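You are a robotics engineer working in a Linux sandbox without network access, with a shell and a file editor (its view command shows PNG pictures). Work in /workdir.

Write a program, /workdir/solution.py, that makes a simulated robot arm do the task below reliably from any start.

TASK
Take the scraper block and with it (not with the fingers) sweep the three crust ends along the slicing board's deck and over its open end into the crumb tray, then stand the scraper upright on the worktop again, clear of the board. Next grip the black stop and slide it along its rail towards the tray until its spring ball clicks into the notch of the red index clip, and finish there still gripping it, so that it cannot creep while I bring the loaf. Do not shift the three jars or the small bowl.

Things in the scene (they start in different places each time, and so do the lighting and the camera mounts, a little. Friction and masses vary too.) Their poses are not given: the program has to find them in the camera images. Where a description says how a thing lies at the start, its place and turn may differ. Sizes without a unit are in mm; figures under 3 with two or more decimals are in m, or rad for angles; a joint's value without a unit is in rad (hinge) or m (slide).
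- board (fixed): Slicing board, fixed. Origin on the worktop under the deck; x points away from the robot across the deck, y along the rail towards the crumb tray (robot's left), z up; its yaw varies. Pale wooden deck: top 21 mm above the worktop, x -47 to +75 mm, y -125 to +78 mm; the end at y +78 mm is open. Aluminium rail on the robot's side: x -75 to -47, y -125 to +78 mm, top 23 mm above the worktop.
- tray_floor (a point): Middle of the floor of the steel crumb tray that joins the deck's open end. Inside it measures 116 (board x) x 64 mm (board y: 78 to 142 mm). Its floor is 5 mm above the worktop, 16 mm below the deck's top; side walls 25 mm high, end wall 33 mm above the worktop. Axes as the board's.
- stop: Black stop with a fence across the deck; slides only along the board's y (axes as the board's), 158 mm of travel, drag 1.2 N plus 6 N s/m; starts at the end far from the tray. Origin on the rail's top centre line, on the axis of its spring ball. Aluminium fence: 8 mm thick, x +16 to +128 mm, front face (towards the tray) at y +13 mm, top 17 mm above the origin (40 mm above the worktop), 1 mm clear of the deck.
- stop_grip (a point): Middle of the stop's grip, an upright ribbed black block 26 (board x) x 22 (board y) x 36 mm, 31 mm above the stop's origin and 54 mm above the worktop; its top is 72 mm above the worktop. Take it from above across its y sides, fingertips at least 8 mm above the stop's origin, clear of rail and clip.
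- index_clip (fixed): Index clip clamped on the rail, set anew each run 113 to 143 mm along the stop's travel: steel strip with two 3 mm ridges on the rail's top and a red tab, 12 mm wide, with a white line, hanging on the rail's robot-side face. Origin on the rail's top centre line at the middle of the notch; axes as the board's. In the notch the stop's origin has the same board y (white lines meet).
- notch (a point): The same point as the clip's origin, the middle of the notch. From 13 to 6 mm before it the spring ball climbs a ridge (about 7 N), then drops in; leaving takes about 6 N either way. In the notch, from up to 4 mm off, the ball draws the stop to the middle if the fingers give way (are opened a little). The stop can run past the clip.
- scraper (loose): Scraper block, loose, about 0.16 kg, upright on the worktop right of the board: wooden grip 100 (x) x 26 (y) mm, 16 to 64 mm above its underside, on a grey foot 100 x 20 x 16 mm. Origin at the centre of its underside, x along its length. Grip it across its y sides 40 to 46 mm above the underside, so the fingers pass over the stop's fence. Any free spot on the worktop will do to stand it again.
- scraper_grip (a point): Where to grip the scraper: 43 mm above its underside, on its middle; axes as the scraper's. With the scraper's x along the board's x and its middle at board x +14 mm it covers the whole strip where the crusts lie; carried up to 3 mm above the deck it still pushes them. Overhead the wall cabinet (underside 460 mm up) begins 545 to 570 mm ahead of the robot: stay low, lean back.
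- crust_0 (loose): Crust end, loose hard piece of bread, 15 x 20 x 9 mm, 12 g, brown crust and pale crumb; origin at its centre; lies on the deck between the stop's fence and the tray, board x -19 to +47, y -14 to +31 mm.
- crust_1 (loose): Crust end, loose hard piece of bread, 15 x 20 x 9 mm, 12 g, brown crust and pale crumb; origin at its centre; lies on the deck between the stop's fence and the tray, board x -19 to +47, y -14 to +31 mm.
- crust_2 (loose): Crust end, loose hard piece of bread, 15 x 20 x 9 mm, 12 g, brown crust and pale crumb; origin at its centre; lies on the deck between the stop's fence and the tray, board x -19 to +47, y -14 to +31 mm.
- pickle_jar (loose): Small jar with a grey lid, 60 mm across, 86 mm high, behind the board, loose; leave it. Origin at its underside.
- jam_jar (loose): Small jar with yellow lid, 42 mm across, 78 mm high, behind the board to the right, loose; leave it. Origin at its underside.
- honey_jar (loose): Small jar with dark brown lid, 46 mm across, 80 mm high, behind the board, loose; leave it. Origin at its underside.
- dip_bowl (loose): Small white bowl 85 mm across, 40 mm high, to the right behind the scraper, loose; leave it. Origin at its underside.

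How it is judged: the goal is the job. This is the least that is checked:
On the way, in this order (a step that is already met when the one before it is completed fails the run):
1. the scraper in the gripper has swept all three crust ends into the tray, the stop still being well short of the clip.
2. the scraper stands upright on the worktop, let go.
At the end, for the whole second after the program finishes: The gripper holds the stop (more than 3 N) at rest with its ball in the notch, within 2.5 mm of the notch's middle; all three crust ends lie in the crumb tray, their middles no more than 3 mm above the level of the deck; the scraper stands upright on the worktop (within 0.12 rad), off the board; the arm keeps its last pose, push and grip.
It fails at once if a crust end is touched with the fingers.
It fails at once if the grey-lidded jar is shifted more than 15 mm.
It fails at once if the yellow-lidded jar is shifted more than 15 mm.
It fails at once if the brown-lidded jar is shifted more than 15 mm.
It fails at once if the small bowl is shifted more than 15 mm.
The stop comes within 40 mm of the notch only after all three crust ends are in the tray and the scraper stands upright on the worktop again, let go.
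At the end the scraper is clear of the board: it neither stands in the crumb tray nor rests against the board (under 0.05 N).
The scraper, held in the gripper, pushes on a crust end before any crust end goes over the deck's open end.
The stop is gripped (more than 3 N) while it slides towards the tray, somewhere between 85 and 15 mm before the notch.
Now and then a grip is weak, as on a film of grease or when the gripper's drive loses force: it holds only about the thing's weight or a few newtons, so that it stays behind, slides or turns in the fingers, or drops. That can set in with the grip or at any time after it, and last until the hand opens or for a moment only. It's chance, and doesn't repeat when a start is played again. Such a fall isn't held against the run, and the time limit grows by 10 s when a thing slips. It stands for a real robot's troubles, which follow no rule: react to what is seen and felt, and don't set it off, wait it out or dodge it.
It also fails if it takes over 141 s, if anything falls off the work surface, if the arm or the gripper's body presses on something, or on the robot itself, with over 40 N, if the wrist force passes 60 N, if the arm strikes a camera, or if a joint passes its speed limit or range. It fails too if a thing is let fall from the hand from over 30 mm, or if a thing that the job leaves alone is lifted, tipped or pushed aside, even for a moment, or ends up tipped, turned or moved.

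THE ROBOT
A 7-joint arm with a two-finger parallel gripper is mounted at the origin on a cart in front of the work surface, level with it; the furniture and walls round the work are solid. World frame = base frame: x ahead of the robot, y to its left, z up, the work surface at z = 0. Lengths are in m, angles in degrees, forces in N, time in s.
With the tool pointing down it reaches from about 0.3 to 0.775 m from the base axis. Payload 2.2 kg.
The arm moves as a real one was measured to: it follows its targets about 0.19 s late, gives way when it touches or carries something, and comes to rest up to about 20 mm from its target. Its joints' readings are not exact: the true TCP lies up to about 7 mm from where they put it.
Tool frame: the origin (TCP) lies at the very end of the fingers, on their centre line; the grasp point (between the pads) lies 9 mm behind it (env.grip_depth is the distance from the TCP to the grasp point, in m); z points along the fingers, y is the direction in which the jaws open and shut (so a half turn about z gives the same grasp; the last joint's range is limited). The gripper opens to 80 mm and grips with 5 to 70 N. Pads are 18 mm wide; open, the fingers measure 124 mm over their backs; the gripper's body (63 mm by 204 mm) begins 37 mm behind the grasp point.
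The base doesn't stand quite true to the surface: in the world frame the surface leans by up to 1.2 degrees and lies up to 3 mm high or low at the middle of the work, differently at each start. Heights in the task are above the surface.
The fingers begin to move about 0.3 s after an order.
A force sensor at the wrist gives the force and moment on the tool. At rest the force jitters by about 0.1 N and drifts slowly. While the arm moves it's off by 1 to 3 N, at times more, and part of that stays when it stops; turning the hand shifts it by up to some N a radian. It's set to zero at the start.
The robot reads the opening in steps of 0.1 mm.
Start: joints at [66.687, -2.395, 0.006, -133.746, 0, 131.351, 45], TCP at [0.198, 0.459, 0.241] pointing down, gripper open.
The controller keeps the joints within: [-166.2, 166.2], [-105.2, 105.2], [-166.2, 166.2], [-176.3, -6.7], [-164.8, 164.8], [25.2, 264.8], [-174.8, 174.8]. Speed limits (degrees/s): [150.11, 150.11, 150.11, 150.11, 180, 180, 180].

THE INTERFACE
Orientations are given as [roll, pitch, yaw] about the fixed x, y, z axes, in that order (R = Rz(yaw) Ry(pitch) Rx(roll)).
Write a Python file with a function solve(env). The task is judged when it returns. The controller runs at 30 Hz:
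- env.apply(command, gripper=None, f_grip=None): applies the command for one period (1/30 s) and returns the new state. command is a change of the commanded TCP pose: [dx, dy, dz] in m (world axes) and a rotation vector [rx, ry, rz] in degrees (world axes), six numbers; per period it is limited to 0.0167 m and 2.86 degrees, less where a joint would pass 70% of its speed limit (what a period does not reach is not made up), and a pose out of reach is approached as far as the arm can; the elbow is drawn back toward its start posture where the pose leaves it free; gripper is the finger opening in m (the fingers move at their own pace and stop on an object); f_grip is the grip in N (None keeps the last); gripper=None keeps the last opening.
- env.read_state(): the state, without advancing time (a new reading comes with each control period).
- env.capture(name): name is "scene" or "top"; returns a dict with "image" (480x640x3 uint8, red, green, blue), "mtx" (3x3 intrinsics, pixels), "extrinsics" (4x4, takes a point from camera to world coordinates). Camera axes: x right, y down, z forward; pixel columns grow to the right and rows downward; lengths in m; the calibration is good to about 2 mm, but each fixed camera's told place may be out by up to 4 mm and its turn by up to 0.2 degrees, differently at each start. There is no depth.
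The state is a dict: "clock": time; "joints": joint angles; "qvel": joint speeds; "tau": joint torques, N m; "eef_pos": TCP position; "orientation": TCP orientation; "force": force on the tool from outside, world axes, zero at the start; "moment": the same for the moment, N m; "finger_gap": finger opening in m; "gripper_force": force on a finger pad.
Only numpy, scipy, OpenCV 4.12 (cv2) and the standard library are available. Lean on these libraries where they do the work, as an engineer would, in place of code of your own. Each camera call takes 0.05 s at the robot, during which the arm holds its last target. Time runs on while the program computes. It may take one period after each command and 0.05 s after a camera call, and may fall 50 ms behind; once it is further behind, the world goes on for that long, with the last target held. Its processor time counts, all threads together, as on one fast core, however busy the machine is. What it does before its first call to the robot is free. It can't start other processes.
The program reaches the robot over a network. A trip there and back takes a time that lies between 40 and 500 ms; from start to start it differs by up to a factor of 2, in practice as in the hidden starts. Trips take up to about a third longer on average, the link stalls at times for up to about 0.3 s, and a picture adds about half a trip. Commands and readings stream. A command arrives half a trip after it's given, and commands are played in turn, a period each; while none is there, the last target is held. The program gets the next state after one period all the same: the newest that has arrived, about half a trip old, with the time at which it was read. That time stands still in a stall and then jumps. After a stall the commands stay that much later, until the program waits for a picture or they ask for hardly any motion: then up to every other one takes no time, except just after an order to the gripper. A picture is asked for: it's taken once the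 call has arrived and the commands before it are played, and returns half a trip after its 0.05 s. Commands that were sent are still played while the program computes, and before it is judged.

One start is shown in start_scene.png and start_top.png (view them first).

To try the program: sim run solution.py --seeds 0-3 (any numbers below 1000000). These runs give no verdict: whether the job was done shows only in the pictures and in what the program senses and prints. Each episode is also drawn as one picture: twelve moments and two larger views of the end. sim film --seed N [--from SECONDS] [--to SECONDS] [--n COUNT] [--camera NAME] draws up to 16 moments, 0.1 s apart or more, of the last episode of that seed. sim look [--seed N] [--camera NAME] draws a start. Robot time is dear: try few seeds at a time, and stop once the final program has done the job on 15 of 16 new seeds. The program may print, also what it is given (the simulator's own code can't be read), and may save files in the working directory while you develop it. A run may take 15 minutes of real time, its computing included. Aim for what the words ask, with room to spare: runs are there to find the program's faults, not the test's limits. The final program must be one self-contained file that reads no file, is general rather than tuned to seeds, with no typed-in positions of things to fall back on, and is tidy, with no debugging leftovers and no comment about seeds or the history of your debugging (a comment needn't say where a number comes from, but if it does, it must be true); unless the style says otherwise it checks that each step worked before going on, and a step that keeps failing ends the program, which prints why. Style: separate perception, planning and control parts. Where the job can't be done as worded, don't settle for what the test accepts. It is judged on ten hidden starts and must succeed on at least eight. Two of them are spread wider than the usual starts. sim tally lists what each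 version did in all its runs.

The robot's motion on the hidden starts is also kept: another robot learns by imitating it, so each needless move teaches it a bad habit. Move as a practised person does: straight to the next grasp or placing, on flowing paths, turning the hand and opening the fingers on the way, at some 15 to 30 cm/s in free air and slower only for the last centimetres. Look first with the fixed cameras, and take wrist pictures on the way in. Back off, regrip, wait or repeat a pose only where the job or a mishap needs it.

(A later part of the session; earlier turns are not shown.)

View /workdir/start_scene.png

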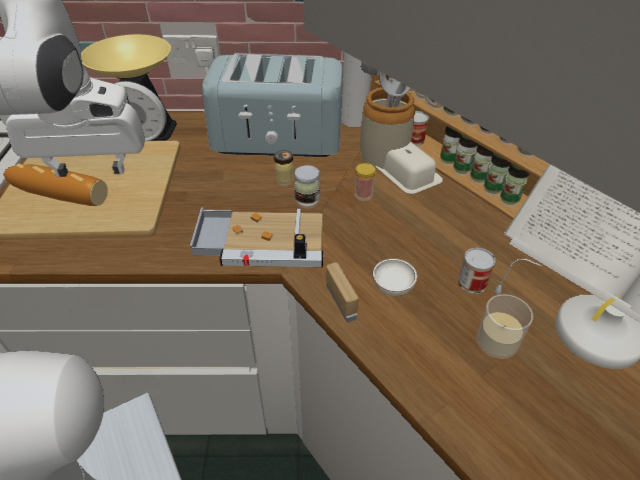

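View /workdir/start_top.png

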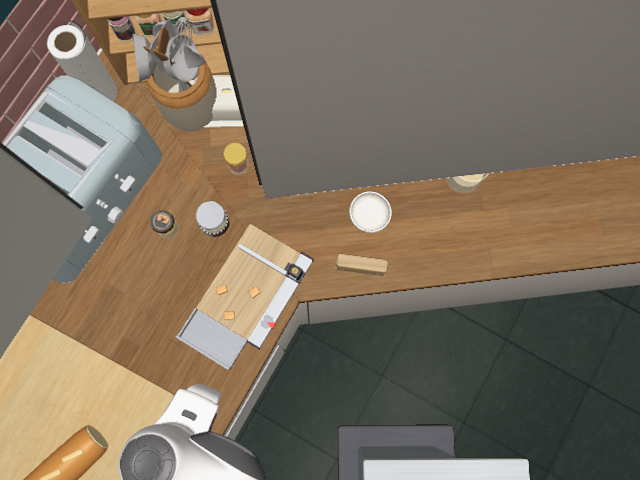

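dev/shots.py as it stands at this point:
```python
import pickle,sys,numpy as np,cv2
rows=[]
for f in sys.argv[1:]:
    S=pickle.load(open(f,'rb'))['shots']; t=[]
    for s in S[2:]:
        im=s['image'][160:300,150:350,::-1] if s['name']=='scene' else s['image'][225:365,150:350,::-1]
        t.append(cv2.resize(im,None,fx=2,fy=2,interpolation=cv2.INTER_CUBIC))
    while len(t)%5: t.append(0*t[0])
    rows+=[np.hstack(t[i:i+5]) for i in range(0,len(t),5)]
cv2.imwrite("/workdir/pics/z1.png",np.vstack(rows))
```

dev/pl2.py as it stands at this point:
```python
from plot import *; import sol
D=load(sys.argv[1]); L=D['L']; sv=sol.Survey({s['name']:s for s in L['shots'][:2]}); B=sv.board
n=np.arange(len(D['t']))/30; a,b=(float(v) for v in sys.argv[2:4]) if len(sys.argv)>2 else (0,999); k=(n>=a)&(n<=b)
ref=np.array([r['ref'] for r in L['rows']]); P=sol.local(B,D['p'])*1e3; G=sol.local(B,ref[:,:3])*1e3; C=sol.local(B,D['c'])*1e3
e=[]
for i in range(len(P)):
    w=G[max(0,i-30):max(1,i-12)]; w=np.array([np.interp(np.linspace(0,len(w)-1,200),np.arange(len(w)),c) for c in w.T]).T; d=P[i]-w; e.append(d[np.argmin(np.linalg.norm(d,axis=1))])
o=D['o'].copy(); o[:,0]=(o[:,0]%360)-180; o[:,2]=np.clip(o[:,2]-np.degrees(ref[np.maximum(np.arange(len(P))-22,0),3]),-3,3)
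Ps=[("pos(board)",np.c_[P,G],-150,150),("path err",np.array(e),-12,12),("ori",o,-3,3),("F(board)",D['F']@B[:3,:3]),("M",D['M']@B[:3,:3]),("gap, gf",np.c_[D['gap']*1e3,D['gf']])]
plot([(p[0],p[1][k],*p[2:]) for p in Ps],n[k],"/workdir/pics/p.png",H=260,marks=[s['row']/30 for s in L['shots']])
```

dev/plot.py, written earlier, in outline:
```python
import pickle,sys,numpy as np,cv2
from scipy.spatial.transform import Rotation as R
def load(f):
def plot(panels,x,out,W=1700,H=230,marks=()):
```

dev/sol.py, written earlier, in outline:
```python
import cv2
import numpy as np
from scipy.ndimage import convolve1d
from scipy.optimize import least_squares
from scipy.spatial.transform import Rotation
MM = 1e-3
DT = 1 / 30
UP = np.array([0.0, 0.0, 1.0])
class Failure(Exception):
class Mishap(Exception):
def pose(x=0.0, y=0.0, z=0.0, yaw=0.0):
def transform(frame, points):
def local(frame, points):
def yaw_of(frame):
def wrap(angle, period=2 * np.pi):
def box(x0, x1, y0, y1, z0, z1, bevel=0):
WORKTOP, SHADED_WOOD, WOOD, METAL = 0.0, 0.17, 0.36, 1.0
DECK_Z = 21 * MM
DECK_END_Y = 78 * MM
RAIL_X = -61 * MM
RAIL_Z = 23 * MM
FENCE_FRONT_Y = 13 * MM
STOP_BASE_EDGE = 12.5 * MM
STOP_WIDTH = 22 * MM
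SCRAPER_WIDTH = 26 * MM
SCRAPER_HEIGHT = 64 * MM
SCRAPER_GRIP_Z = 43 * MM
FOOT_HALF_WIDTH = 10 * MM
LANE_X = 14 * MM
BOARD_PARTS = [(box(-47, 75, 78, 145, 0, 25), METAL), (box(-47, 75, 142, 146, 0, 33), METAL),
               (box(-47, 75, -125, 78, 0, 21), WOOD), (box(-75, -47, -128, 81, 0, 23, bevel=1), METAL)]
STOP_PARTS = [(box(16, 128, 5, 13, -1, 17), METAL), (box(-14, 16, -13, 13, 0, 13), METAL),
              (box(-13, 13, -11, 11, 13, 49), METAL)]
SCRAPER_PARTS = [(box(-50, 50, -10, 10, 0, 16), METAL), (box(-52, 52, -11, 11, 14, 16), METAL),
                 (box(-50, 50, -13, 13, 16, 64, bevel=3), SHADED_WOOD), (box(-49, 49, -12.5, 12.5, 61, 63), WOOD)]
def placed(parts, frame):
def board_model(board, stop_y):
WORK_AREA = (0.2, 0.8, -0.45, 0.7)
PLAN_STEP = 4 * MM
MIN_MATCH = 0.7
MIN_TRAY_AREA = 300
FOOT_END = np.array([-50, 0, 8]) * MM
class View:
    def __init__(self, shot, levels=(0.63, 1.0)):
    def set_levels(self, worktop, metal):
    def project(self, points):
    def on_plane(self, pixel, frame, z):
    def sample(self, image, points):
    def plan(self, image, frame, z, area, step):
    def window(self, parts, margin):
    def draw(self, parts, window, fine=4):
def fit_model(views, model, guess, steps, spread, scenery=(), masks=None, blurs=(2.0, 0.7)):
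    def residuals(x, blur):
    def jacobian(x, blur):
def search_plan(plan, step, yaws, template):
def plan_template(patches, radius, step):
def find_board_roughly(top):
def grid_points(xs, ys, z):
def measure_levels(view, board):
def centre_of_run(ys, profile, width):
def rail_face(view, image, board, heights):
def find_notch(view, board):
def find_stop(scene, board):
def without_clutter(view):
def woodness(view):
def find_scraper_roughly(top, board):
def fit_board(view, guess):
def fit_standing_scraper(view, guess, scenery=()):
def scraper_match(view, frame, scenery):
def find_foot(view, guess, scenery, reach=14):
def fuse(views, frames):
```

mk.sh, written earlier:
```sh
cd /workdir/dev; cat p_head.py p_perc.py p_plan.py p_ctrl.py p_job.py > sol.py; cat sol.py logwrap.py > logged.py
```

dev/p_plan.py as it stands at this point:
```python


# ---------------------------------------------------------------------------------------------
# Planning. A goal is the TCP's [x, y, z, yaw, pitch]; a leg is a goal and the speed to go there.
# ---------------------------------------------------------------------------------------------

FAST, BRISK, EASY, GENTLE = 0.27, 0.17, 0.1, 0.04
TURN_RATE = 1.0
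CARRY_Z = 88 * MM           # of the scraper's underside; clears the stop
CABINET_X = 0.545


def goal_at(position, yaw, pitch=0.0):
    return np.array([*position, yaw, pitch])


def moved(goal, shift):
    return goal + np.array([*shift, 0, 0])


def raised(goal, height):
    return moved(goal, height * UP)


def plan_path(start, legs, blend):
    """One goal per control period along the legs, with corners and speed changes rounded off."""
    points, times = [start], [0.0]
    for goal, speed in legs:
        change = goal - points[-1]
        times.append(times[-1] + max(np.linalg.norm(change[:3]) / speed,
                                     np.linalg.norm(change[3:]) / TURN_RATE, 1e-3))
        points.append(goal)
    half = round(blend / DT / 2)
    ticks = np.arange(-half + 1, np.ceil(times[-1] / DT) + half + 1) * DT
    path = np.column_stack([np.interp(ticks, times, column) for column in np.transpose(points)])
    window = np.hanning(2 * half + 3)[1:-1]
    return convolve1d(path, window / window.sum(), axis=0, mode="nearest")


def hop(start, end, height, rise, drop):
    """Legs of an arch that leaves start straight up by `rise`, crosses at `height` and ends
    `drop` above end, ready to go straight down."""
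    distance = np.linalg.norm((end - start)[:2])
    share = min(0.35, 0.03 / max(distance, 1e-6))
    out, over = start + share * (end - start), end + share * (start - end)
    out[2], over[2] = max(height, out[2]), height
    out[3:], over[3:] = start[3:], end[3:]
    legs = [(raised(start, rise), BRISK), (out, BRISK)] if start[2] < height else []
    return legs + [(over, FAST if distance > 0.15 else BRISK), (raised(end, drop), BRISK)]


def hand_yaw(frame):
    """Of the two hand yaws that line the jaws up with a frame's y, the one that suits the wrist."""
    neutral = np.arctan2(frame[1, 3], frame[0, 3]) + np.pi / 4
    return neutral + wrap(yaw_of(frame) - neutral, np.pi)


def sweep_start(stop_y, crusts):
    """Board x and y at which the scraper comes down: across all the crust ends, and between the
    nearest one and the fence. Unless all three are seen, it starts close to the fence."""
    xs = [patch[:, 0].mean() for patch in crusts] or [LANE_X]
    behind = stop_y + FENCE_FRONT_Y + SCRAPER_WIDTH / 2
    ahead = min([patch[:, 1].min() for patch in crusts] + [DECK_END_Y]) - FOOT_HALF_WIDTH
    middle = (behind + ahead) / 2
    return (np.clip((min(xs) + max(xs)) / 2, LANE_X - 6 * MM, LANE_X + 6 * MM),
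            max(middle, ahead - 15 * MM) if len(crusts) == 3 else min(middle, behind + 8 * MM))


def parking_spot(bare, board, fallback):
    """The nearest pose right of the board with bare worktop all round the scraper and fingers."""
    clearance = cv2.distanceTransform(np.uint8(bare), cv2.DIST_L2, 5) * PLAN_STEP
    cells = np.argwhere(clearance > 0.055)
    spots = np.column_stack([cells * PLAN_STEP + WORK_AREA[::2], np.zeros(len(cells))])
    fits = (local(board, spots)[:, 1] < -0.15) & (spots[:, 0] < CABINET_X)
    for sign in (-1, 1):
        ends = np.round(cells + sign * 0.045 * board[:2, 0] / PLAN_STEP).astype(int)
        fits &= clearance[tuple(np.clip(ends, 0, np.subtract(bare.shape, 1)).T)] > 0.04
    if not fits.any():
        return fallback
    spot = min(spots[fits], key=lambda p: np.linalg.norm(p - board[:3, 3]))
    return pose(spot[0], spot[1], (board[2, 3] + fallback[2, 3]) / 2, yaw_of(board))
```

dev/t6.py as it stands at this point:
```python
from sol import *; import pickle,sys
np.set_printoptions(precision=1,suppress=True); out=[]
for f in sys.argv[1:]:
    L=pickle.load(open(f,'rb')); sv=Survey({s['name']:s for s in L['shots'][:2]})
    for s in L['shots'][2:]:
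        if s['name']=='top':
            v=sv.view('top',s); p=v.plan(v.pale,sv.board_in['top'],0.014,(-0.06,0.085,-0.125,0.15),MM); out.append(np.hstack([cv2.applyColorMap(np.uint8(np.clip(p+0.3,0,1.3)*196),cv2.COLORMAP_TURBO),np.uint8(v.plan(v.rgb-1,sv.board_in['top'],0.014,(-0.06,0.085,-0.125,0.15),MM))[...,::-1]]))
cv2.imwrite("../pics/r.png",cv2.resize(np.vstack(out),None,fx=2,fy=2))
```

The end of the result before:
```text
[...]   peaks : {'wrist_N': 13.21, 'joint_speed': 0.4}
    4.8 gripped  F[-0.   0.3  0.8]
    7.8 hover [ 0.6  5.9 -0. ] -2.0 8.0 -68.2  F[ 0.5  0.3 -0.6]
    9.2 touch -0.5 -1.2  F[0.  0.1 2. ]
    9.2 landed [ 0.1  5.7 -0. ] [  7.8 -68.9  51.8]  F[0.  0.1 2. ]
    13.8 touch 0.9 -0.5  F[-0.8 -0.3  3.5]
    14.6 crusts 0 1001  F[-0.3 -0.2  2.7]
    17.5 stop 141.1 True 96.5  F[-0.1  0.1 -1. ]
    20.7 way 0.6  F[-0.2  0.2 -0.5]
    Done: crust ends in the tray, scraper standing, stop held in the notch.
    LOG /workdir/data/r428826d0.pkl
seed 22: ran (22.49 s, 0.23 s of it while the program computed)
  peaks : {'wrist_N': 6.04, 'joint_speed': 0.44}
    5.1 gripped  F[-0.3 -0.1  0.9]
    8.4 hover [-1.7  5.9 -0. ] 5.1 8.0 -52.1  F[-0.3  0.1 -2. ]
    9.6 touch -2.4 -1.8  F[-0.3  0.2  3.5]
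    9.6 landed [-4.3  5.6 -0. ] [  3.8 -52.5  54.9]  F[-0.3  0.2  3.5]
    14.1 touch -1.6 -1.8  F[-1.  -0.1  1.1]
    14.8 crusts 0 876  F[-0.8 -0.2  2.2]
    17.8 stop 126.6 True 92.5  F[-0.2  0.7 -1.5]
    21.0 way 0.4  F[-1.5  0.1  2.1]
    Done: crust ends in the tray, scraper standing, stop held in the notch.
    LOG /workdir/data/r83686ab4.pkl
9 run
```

```bash
cd /workdir/dev; ls -t ../pics | head -3; python3 - <<'E'
s=open('p_plan.py').read()
a=s.index("    return (np.clip((min(xs)"); b=s.index("def parking_spot")
s=s[:a]+'''    x = np.median([max(xs) - SAFE_REACH, min(xs) + SAFE_REACH, LANE_X])
    if max(xs) - min(xs) > 2 * SAFE_REACH:
        x = (min(xs) + max(xs)) / 2
    y = max(middle, ahead - 15 * MM) if len(crusts) == 3 else min(middle, behind + 8 * MM)
    return np.clip(x, LANE_X - 4 * MM, LANE_X + 7 * MM), y


'''+s[b:]
s=s.replace("CABINET_X = 0.545\n","CABINET_X = 0.545\nSAFE_REACH = 33 * MM        # a crust end this near the scraper's middle cannot slip round its ends\n")
open('p_plan.py','w').write(s)
E
cat > faults.py <<'E'

# ---- development fault injection ----
class _Faulty:
    def __init__(s, env, faults):
        s.e=env; s.grip_depth=env.grip_depth; s.faults=list(faults); s.mode=None; s.job=None; s.n=0
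    def fake(s, st):
        st=dict(st)
        if s.mode=="weak": st["gripper_force"]=min(st["gripper_force"],16.0)
        if s.mode=="gone":
            lost=s.z0 is None or st["eef_pos"][2]>s.z0+0.03
            st["finger_gap"],st["gripper_force"]=(0.0,0.0) if lost and s.n>12 else (0.0258,40.0)
        return st
    def apply(s, c, gripper=None, f_grip=None):
        j=s.job; s.n+=1
        if s.mode and gripper: s.mode=None
        if s.mode=="gone": gripper=None
        if j and s.faults and not s.mode:
            f=s.faults[0]; g=j.arm.goal; st=j.arm.state; b=local(j.board,g[:3]); go=None
            if f=="weak_lift" and j.held and j.lifting: go="weak"
            if f=="weak_carry" and j.held and j.lifting and b[1]>-0.12 and not j.swept: go="weak"
            if f=="weak_sweep" and j.held and b[1]>0.03: go="weak"
            if f=="weak_stop" and j.parked and abs(st["finger_gap"]-0.022)<0.002: go="weak"
            if f=="stay" and j.held and not j.swept: go="gone"; s.z0=g[2]
            if f=="stay_deck" and j.held and b[1]+j.offset[1]>0.066: go="gone"; s.z0=g[2]
            if f=="drop_carry" and j.held and j.lifting and not j.is_over_scraper_spot(): go="gone"; s.z0=None
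            if f=="drop_hover" and j.held and b[1]>-0.09 and g[2]<0.088: go="gone"; s.z0=None
            if f=="drop_park" and j.held and j.swept and b[1]<-0.10: go="gone"; s.z0=None
            if go:
                print("FAULT",f,round(st["clock"],1)); s.faults.pop(0); s.mode=go; s.n=0
                if go=="gone": gripper=0.05
        return s.fake(s.e.apply(c, gripper=gripper, f_grip=f_grip))
    def read_state(s): return s.fake(s.e.read_state())
    def capture(s, n): return s.e.capture(n)
_solve0=solve
def solve(env):
    F=_Faulty(env,[f for f in FAULTS if f not in("high","miss")]); r0=Job.run
    def run(self):
        F.job=self
        if "high" in FAULTS: self.scraper=self.scraper@pose(z=0.015)
        if "miss" in FAULTS:
            l0=Job.land_on_deck
            def land(self,x,y):
                Job.land_on_deck=l0; l0(self,x,y); self.offset[1]+=0.035
            Job.land_on_deck=land
        r0(self)
    Job.run=run
    _solve0(F)
E
cat > ft.sh <<'E'
cd /workdir/dev; sh mk.sh; (cat sol.py; echo "FAULTS='$2'.split()"; cat faults.py logwrap.py) > faulty_$1.py; cd ..; sim run dev/faulty_$1.py --seeds $1 | sed 's/ err \[.*F /  F/' | grep -v -e printed | sed 's/(forces smoothed.*limit)//'
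E
sh ft.sh 30 "weak_lift weak_carry weak_sweep weak_stop"; sh ft.sh 31 "stay stay_deck"; sh ft.sh 32 "high miss"
```

```text
film_35_22.png
film_35_21.png
film_35_20.png
seed 30: ran (34.35 s, 0.23 s of it while the program computed)
  peaks : {'wrist_N': 9.83, 'joint_speed': 0.35}
    5.2 gripped  F[ 0.   0.1 -1.7]
    FAULT weak_lift 5.2
    Mishap: the grip is too weak to lift the scraper.
    8.5 gripped  F[ 0.3  0.2 -1.4]
    FAULT weak_carry 10.2
    11.8 hover [ 0.5  4.2 -0. ] -1.5 10.0 -64.0  F[-0.3  0.2 -2.1]
    13.2 touch -0.1 -2.2  F[-1.1 -0.5  2.2]
    13.2 landed [ 0.4  4.2 -0. ] [ 10.8 -62.8  52.3]  F[-1.1 -0.5  2.2]
    The scraper has slipped in the fingers; gripping it anew.
    15.2 gripped  F[-0.6  0.4  1.1]
    FAULT weak_sweep 16.9
    Mishap: the grip is too weak to lift the scraper.
    20.9 gripped  F[ 0.4 -0.1 -1.3]
    23.6 touch 2.7 -2.2  F[0.8 0.  0.7]
    24.5 crusts 0 891  F[-0.1  0.5  0. ]
    27.2 stop 138.2 True 94.0  F[-1.3 -0.  -0.7]
    FAULT weak_stop 27.2
    30.4 way -0.1  F[-0.3  1.7 -2. ]
    The grip on the stop is weak; gripping it anew.
    32.8 way -0.1  F[-1.   1.   0.6]
    Done: crust ends in the tray, scraper standing, stop held in the notch.
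    LOG /workdir/data/r48153e98.pkl
seed 30 drawn, picture: /workdir/pics/film_36_30.png
1 run
seed 31: ran (39.69 s, 0.22 s of it while the program computed)
  peaks : {'wrist_N': 8.07, 'joint_speed': 0.36}
    4.6 gripped  F[-0.2  0.1 -0.4]
    FAULT stay 4.6
    Mishap: the scraper slipped out of the fingers.
    9.1 gripped  F[-0.5 -0.2 -1. ]
    12.3 hover [-1.   1.7 -0. ] 2.8 14.0 -65.7  F[ 0.2  0.  -1.5]
    13.4 touch 1.9 -1.5  F[-0.9 -0.5  4.1]
    13.4 landed [ 1.2  1.9 -0. ] [ 15.4 -65.8  58.8]  F[-0.9 -0.5  4.1]
    FAULT stay_deck 14.7
    Mishap: the scraper slipped out of the fingers.
    Mishap: the fingers did not take a firm hold of the scraper.
    Mishap: the fingers did not take a firm hold of the scraper.
    Mishap: the fingers did not take a firm hold of the scraper.
    Mishap: the fingers did not take a firm hold of the scraper.
    Stopped: the fingers did not take a firm hold of the scraper.
    LOG /workdir/data/r2527bd74.pkl
seed 31 drawn, picture: /workdir/pics/film_37_31.png
1 run
seed 32: ran (46.0 s, 0.16 s of it while the program computed)
  peaks : {'wrist_N': 14.58, 'joint_speed': 0.42}
    4.1 gripped  F[-0.4  0.2 -0.4]
    6.7 hover [-2.1  2.8 -0. ] 15.5 10.0 -50.4  F[-0.3  0.1 -1.7]
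    7.7 touch 3.1 -1.8  F[ 0.1 -0.5  0.8]
    7.7 landed [ 1.2  3.7 -0. ] [ 12.8 -50.3  70.8]  F[ 0.1 -0.5  0.8]
    The scraper has slipped in the fingers; gripping it anew.
    9.7 gripped  F[ 0.3 -0.2 -0.6]
    Mishap: the grip is too weak to lift the scraper.
    14.9 gripped  F[-0.3  0.3  0.6]
    17.5 touch 0.2 -1.7  F[-1.  -0.1  1.9]
    18.1 crusts 2 0  F[-0.9 -0.2  1.5]
    A crust end is still on the deck; sweeping again.
    19.3 gripped  F[ 0.4  0.1 -1.1]
    Mishap: the scraper does not hang straight in the fingers.
    25.0 touch 0.1 -1.8  F[-1.  -0.4  1.4]
    25.7 crusts 2 0  F[-0.9 -0.5  1.5]
    26.9 gripped  F[ 0.1 -0.4  0.9]
    Mishap: the scraper does not hang straight in the fingers.
    32.7 touch 0.1 -1.9  F[-1.6 -1.   2.6]
    33.3 crusts 2 0  F[-1.1 -0.5  1.8]
    34.6 gripped  F[ 0.7  0.3 -1.5]
    Mishap: the scraper does not hang straight in the fingers.
    40.2 touch 0.0 -1.6  F[-1.1 -0.6  2.4]
    41.1 crusts 2 0  F[ 0.3  0.1 -0.1]
    42.1 gripped  F[ 0.1 -0.5  1.6]
    Mishap: the scraper does not hang straight in the fingers.
    Stopped: the scraper does not hang straight in the fingers.
    LOG /workdir/data/re078d82e.pkl
seed 32 drawn, picture: /workdir/pics/film_38_32.png
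1 run
```

View /workdir/pics/film_35_22.png

View /workdir/pics/film_37_31.png

```bash
cd /workdir/dev; python3 shots.py ../data/r2527bd74.pkl ../data/re078d82e.pkl;  python3 pl2.py ../data/re078d82e.pkl 4 16
```

View /workdir/pics/z1.png

View /workdir/pics/p.png

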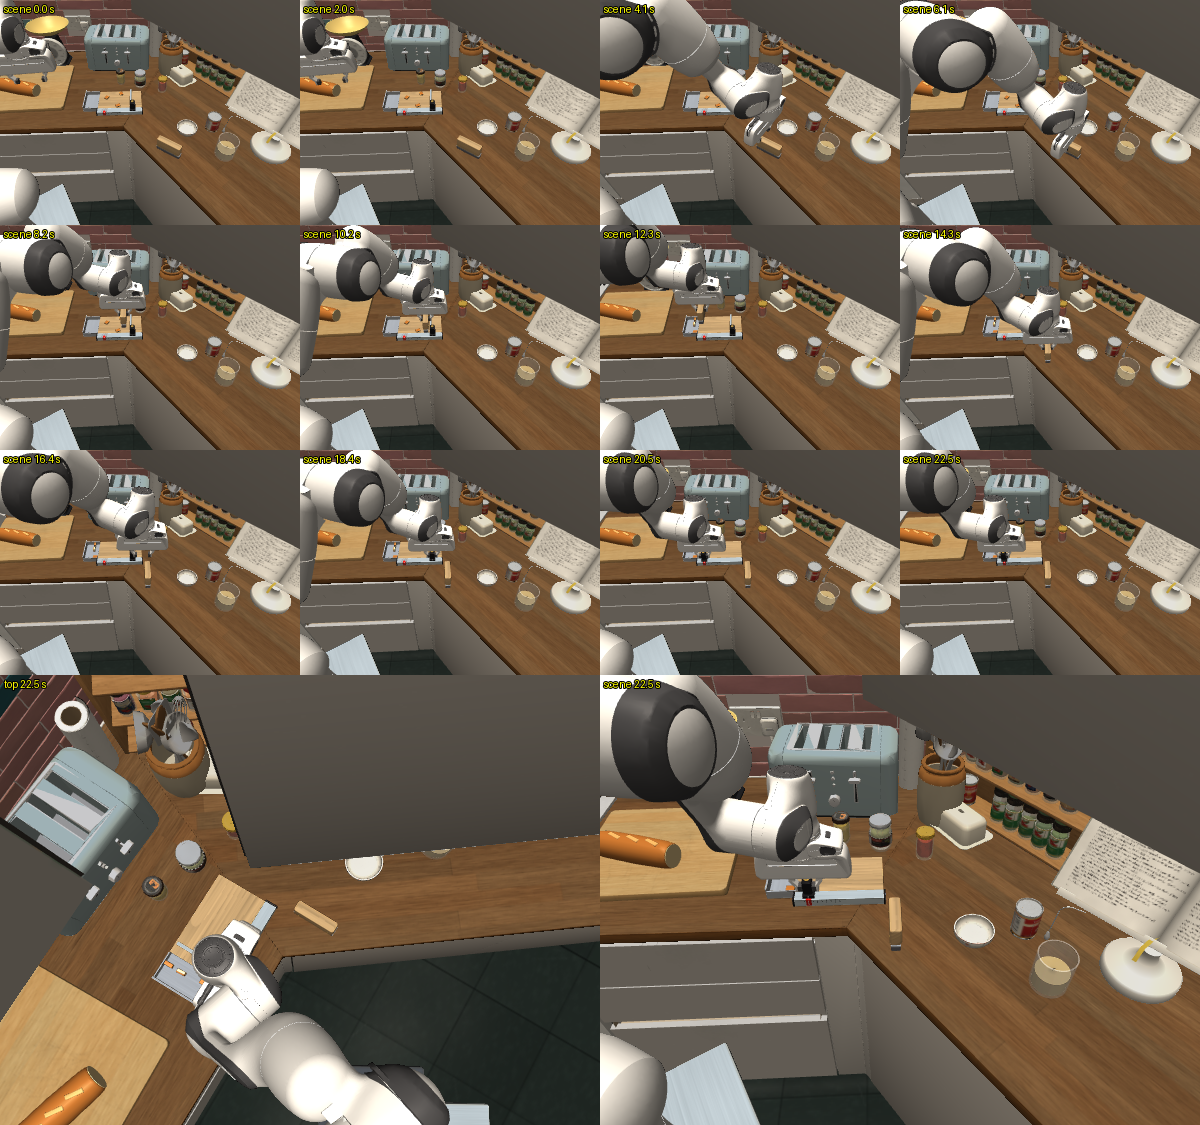

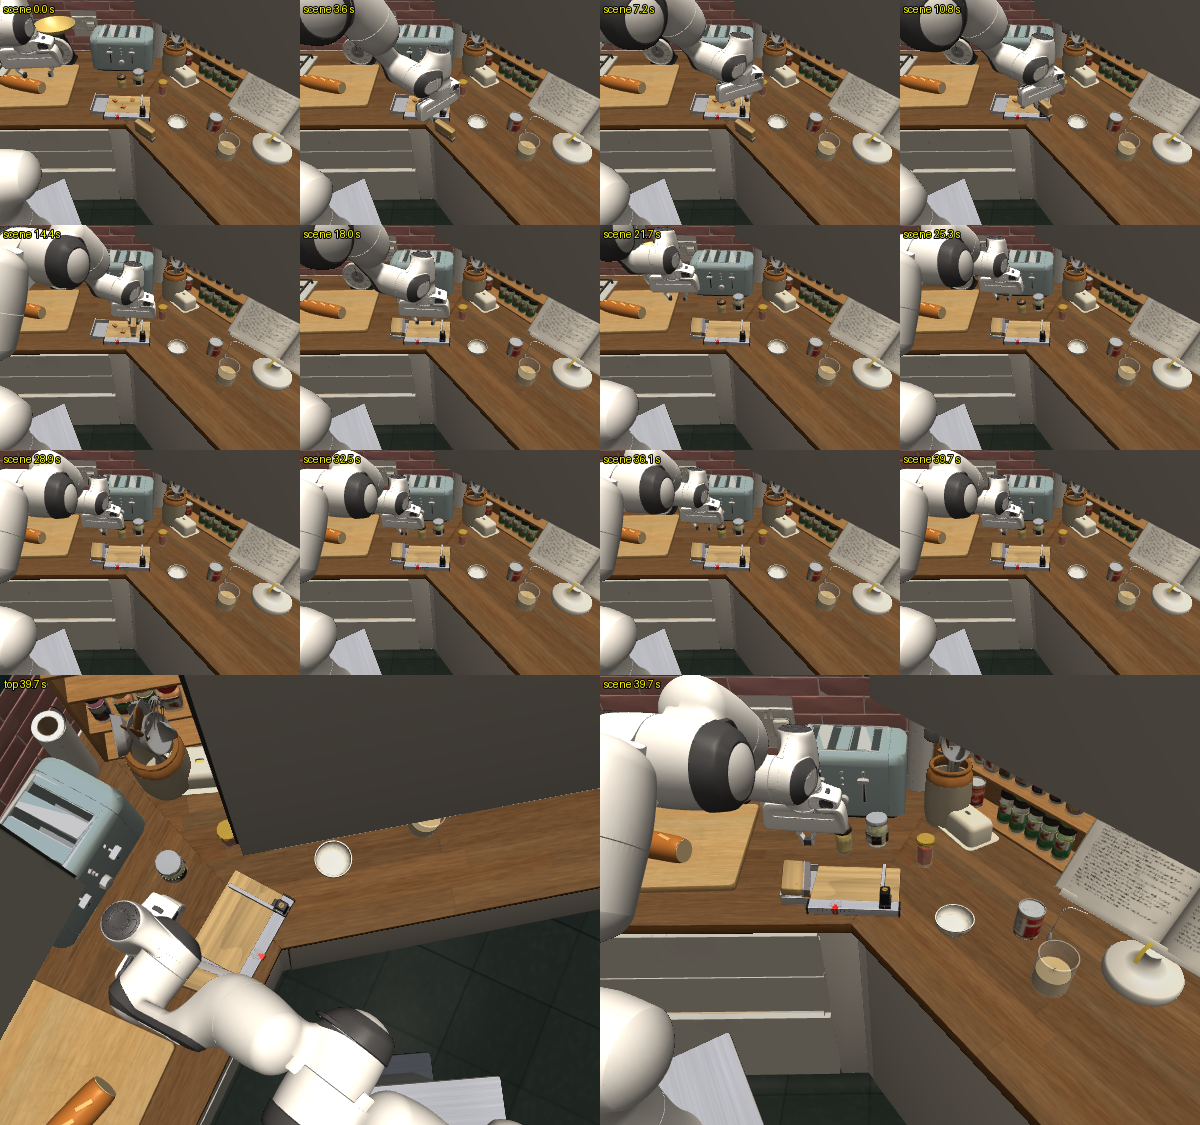

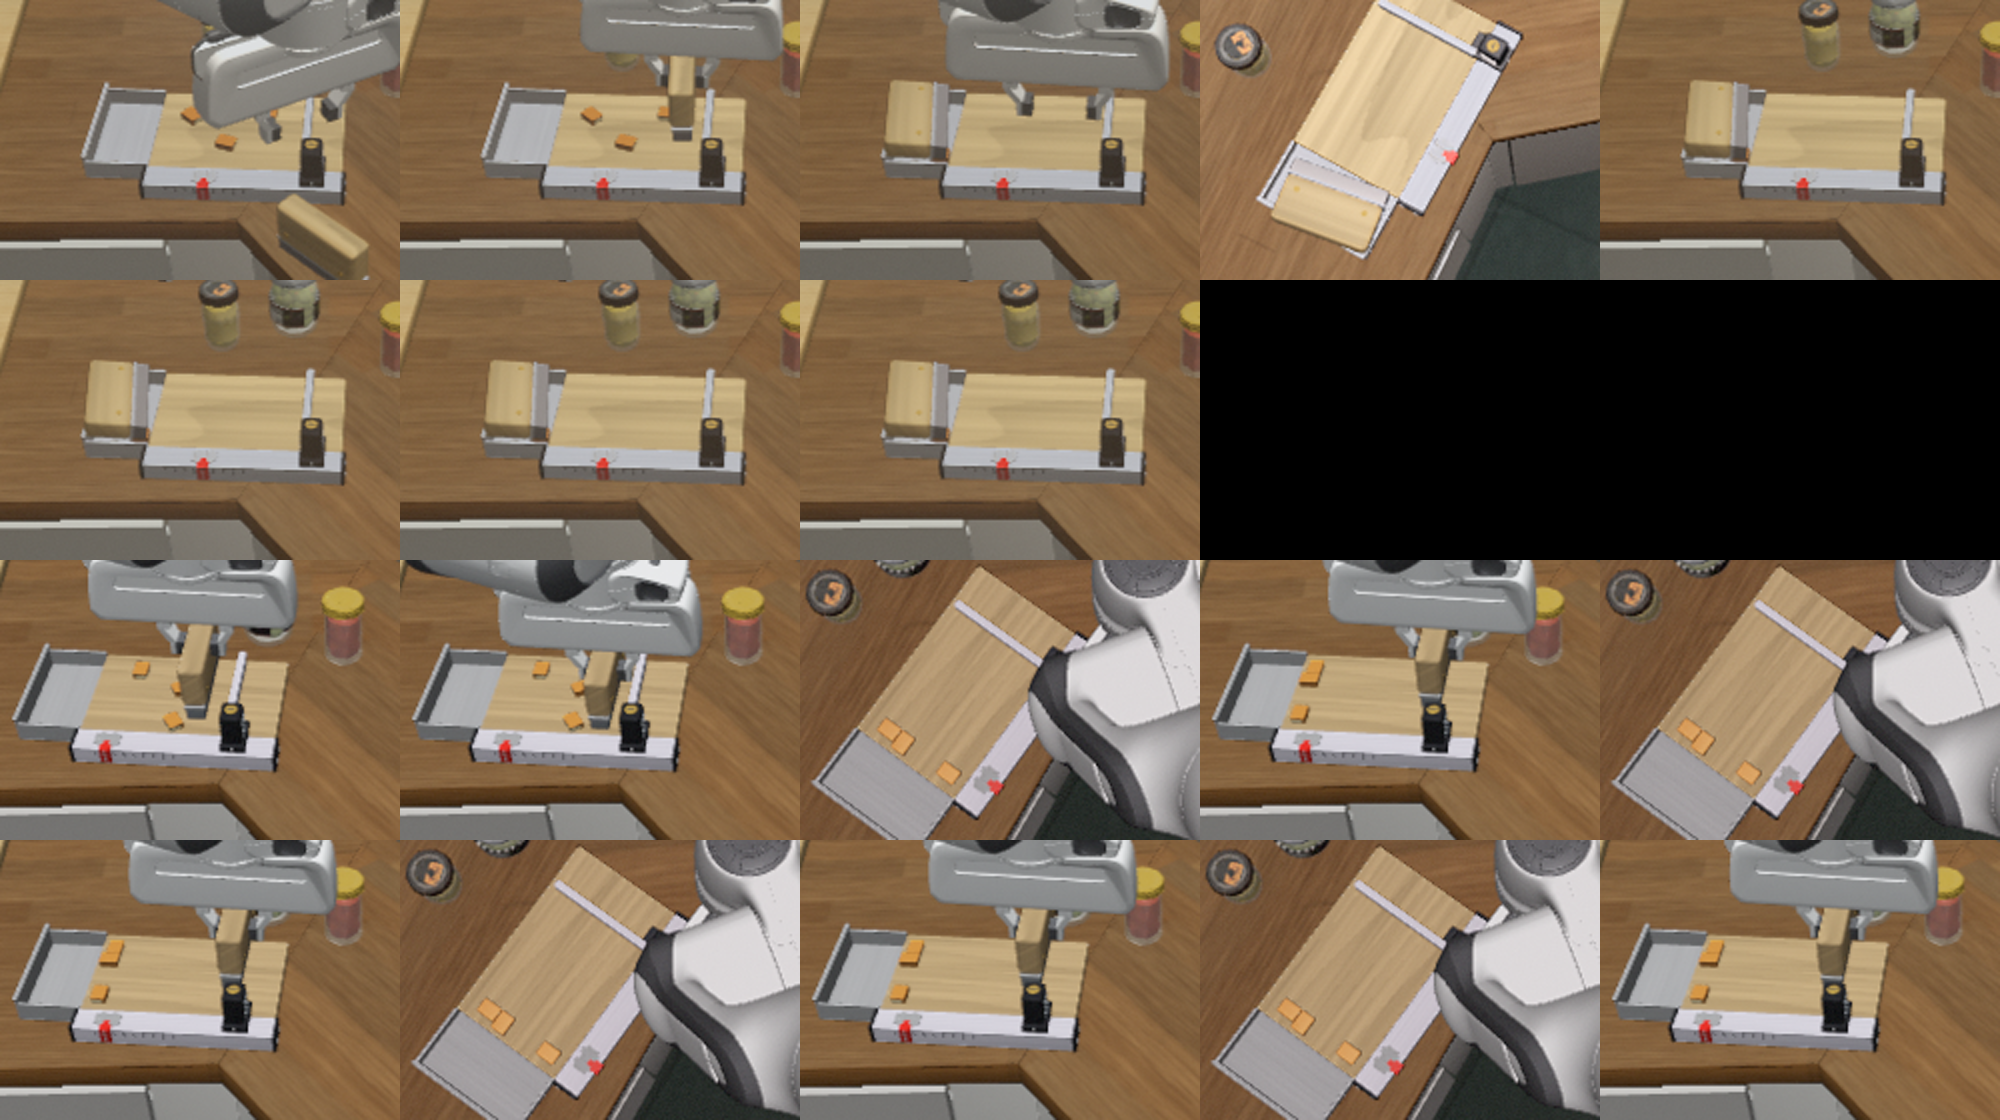

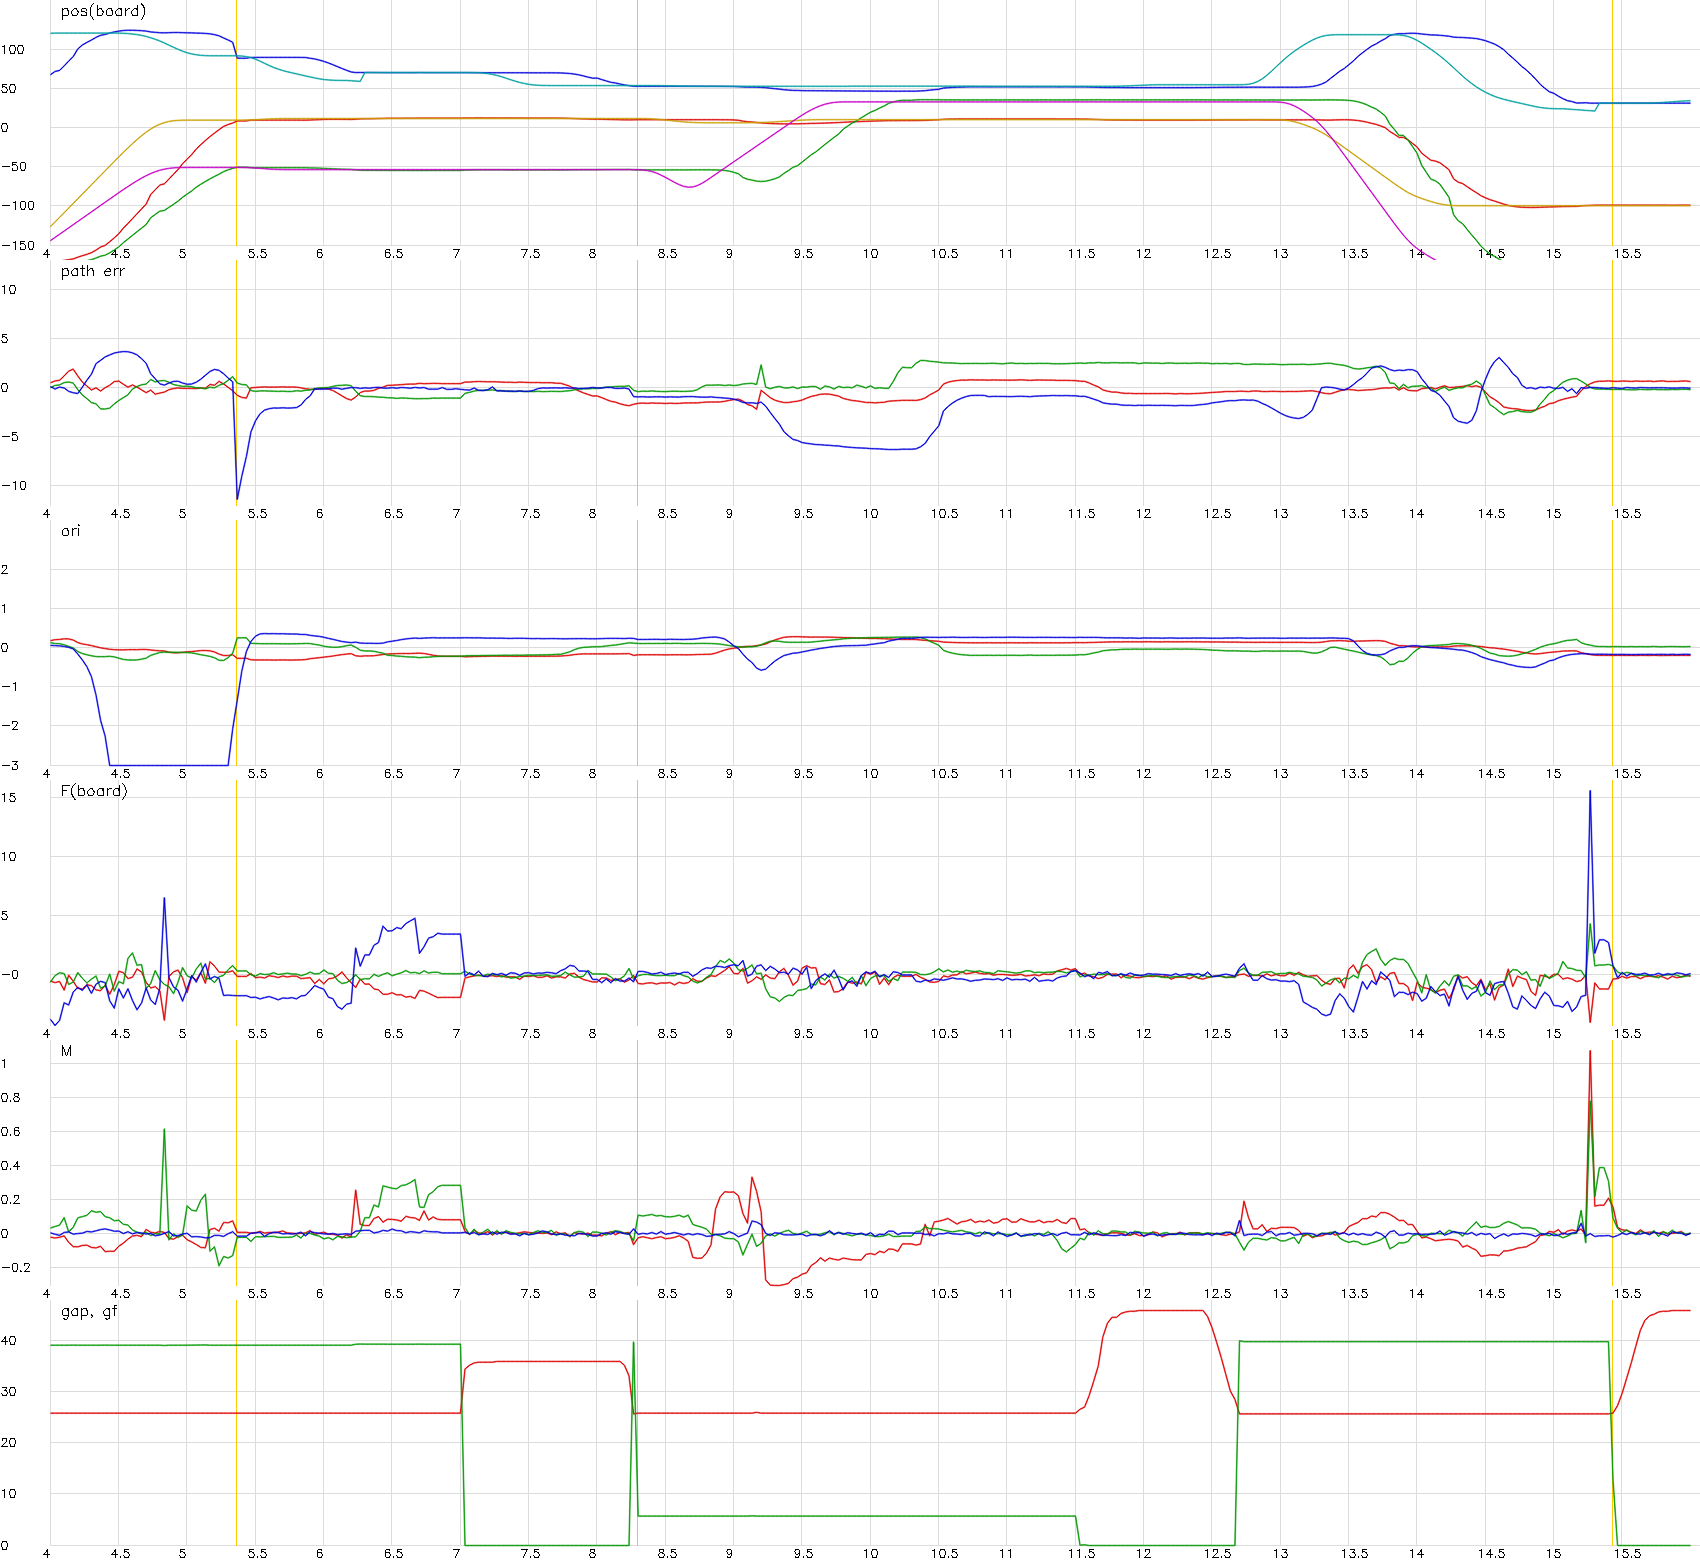

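```bash
cd /workdir/dev; cat > a10.py <<'E'
from plot import *; import sol,glob
np.set_printoptions(precision=1,suppress=True,linewidth=170)
def dist(pts,lo,hi): return np.linalg.norm(np.maximum(np.maximum(lo-pts,pts-hi),0),axis=-1).min()
g=np.array([(x,y,z) for x in np.linspace(-.05,.05,21) for y in(-.012,0,.012) for z in(0,.015,.03)])
for f in sys.argv[1:] or sorted(glob.glob("../data/r*.pkl")):
    D=load(f); L=D['L']
    if len(D['t'])<300: continue
    sv=sol.Survey({s['name']:s for s in L['shots'][:2]}); B=sv.board; P=sol.local(B,D['p']); held=(np.abs(D['gap']-0.0258)<0.001)
    dips=np.flatnonzero((D['gf']<33)&(held|(np.abs(D['gap']-0.0219)<0.001))&(np.r_[np.ones(3),np.abs(D['gap'][3:]-D['gap'][:-3])]<2e-4)&(np.r_[np.abs(D['gap'][3:]-D['gap'][:-3]),np.ones(3)]<2e-4))
    zl=np.median(P[held&(P[:,1]>0)&(P[:,2]<0.07),2])-0.021; c=[]
    for i in np.flatnonzero(held):
        T=sol.pose(P[i,0],P[i,1]+0.004,P[i,2]-zl,np.radians(D['o'][i,2])-sol.yaw_of(B)); 
        if P[i,2]>0.08: c.append(dist(sol.transform(T,g),np.array([-.074,sv.stop_y-.011,0]),np.array([-.048,sv.stop_y+.011,.072])))
    air=held&(P[:,2]>0.07)
    print(f[8:17],"clear of stop",round(min(c)*1e3),"maxF air",np.linalg.norm(D['F'][air],axis=1).max().round(1),"max z at x>.5",round(D['p'][D['p'][:,0]>0.49,2].max()*1e3),"max x",round(D['p'][:,0].max()*1e3),"dips",len(dips),D['gf'][dips[:1]])
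s=L['shots'][2]; v=sv.view('scene',s); im=cv2.resize(s['image'][...,::-1],None,fx=2,fy=2)
for h in (0.26,0.28,0.30,0.32,0.34):
    u=(v.project(s['state']['eef_pos']+[0,0,h])*2).astype(int); cv2.circle(im,tuple(u),3,(0,0,255),-1); cv2.putText(im,str(h),tuple(u+[8,4]),0,.5,(0,255,255))
cv2.imwrite("../pics/r.png",im[:640,200:1000])
E
python3 a10.py
```

View /workdir/pics/r.png

```text
r0b9ebf45 clear of stop 8 maxF air 4.0 max z at x>.5 126 max x 545 dips 0 []
r1e0cd379 clear of stop 17 maxF air 2.8 max z at x>.5 125 max x 568 dips 0 []
r23e5092b clear of stop 16 maxF air 2.8 max z at x>.5 126 max x 550 dips 0 []
r2527bd74 clear of stop 13 maxF air 2.8 max z at x>.5 127 max x 563 dips 0 []
r2994abfa clear of stop 13 maxF air 3.4 max z at x>.5 126 max x 546 dips 0 []
r2e3ef651 clear of stop 15 maxF air 3.2 max z at x>.5 125 max x 550 dips 0 []
r31d5b37b clear of stop 8 maxF air 3.7 max z at x>.5 126 max x 556 dips 0 []
r32b0c0e9 clear of stop 11 maxF air 3.6 max z at x>.5 126 max x 548 dips 0 []
r3320c756 clear of stop 15 maxF air 4.0 max z at x>.5 126 max x 573 dips 0 []
r3952cbbe clear of stop 11 maxF air 3.5 max z at x>.5 127 max x 545 dips 0 []
r428826d0 clear of stop 10 maxF air 3.0 max z at x>.5 127 max x 562 dips 0 []
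r48153e98 clear of stop 13 maxF air 4.5 max z at x>.5 125 max x 544 dips 0 []
r4f6c36d5 clear of stop 13 maxF air 4.4 max z at x>.5 123 max x 547 dips 0 []
r54ce8dde clear of stop 15 maxF air 2.9 max z at x>.5 130 max x 556 dips 0 []
r565091bb clear of stop 9 maxF air 3.6 max z at x>.5 127 max x 545 dips 0 []
r664c7d1e clear of stop 6 maxF air 18.3 max z at x>.5 127 max x 546 dips 0 []
r77eec2ef clear of stop 13 maxF air 3.2 max z at x>.5 125 max x 546 dips 0 []
r83686ab4 clear of stop 12 maxF air 3.8 max z at x>.5 124 max x 547 dips 0 []
r8606924c clear of stop 6 maxF air 3.5 max z at x>.5 126 max x 579 dips 0 []
r8c7baf94 clear of stop 15 maxF air 3.0 max z at x>.5 123 max x 537 dips 0 []
ra323f307 clear of stop 6 maxF air 4.1 max z at x>.5 125 max x 559 dips 0 []
ra8607f6b clear of stop 15 maxF air 3.1 max z at x>.5 126 max x 546 dips 0 []
raaadf2cd clear of stop 9 maxF air 3.6 max z at x>.5 127 max x 545 dips 0 []
rdfea280c clear of stop 14 maxF air 3.8 max z at x>.5 125 max x 546 dips 0 []
re078d82e clear of stop 5 maxF air 7.6 max z at x>.5 123 max x 542 dips 92 [5.8]
rf385567c clear of stop 11 maxF air 4.1 max z at x>.5 125 max x 548 dips 0 []
```

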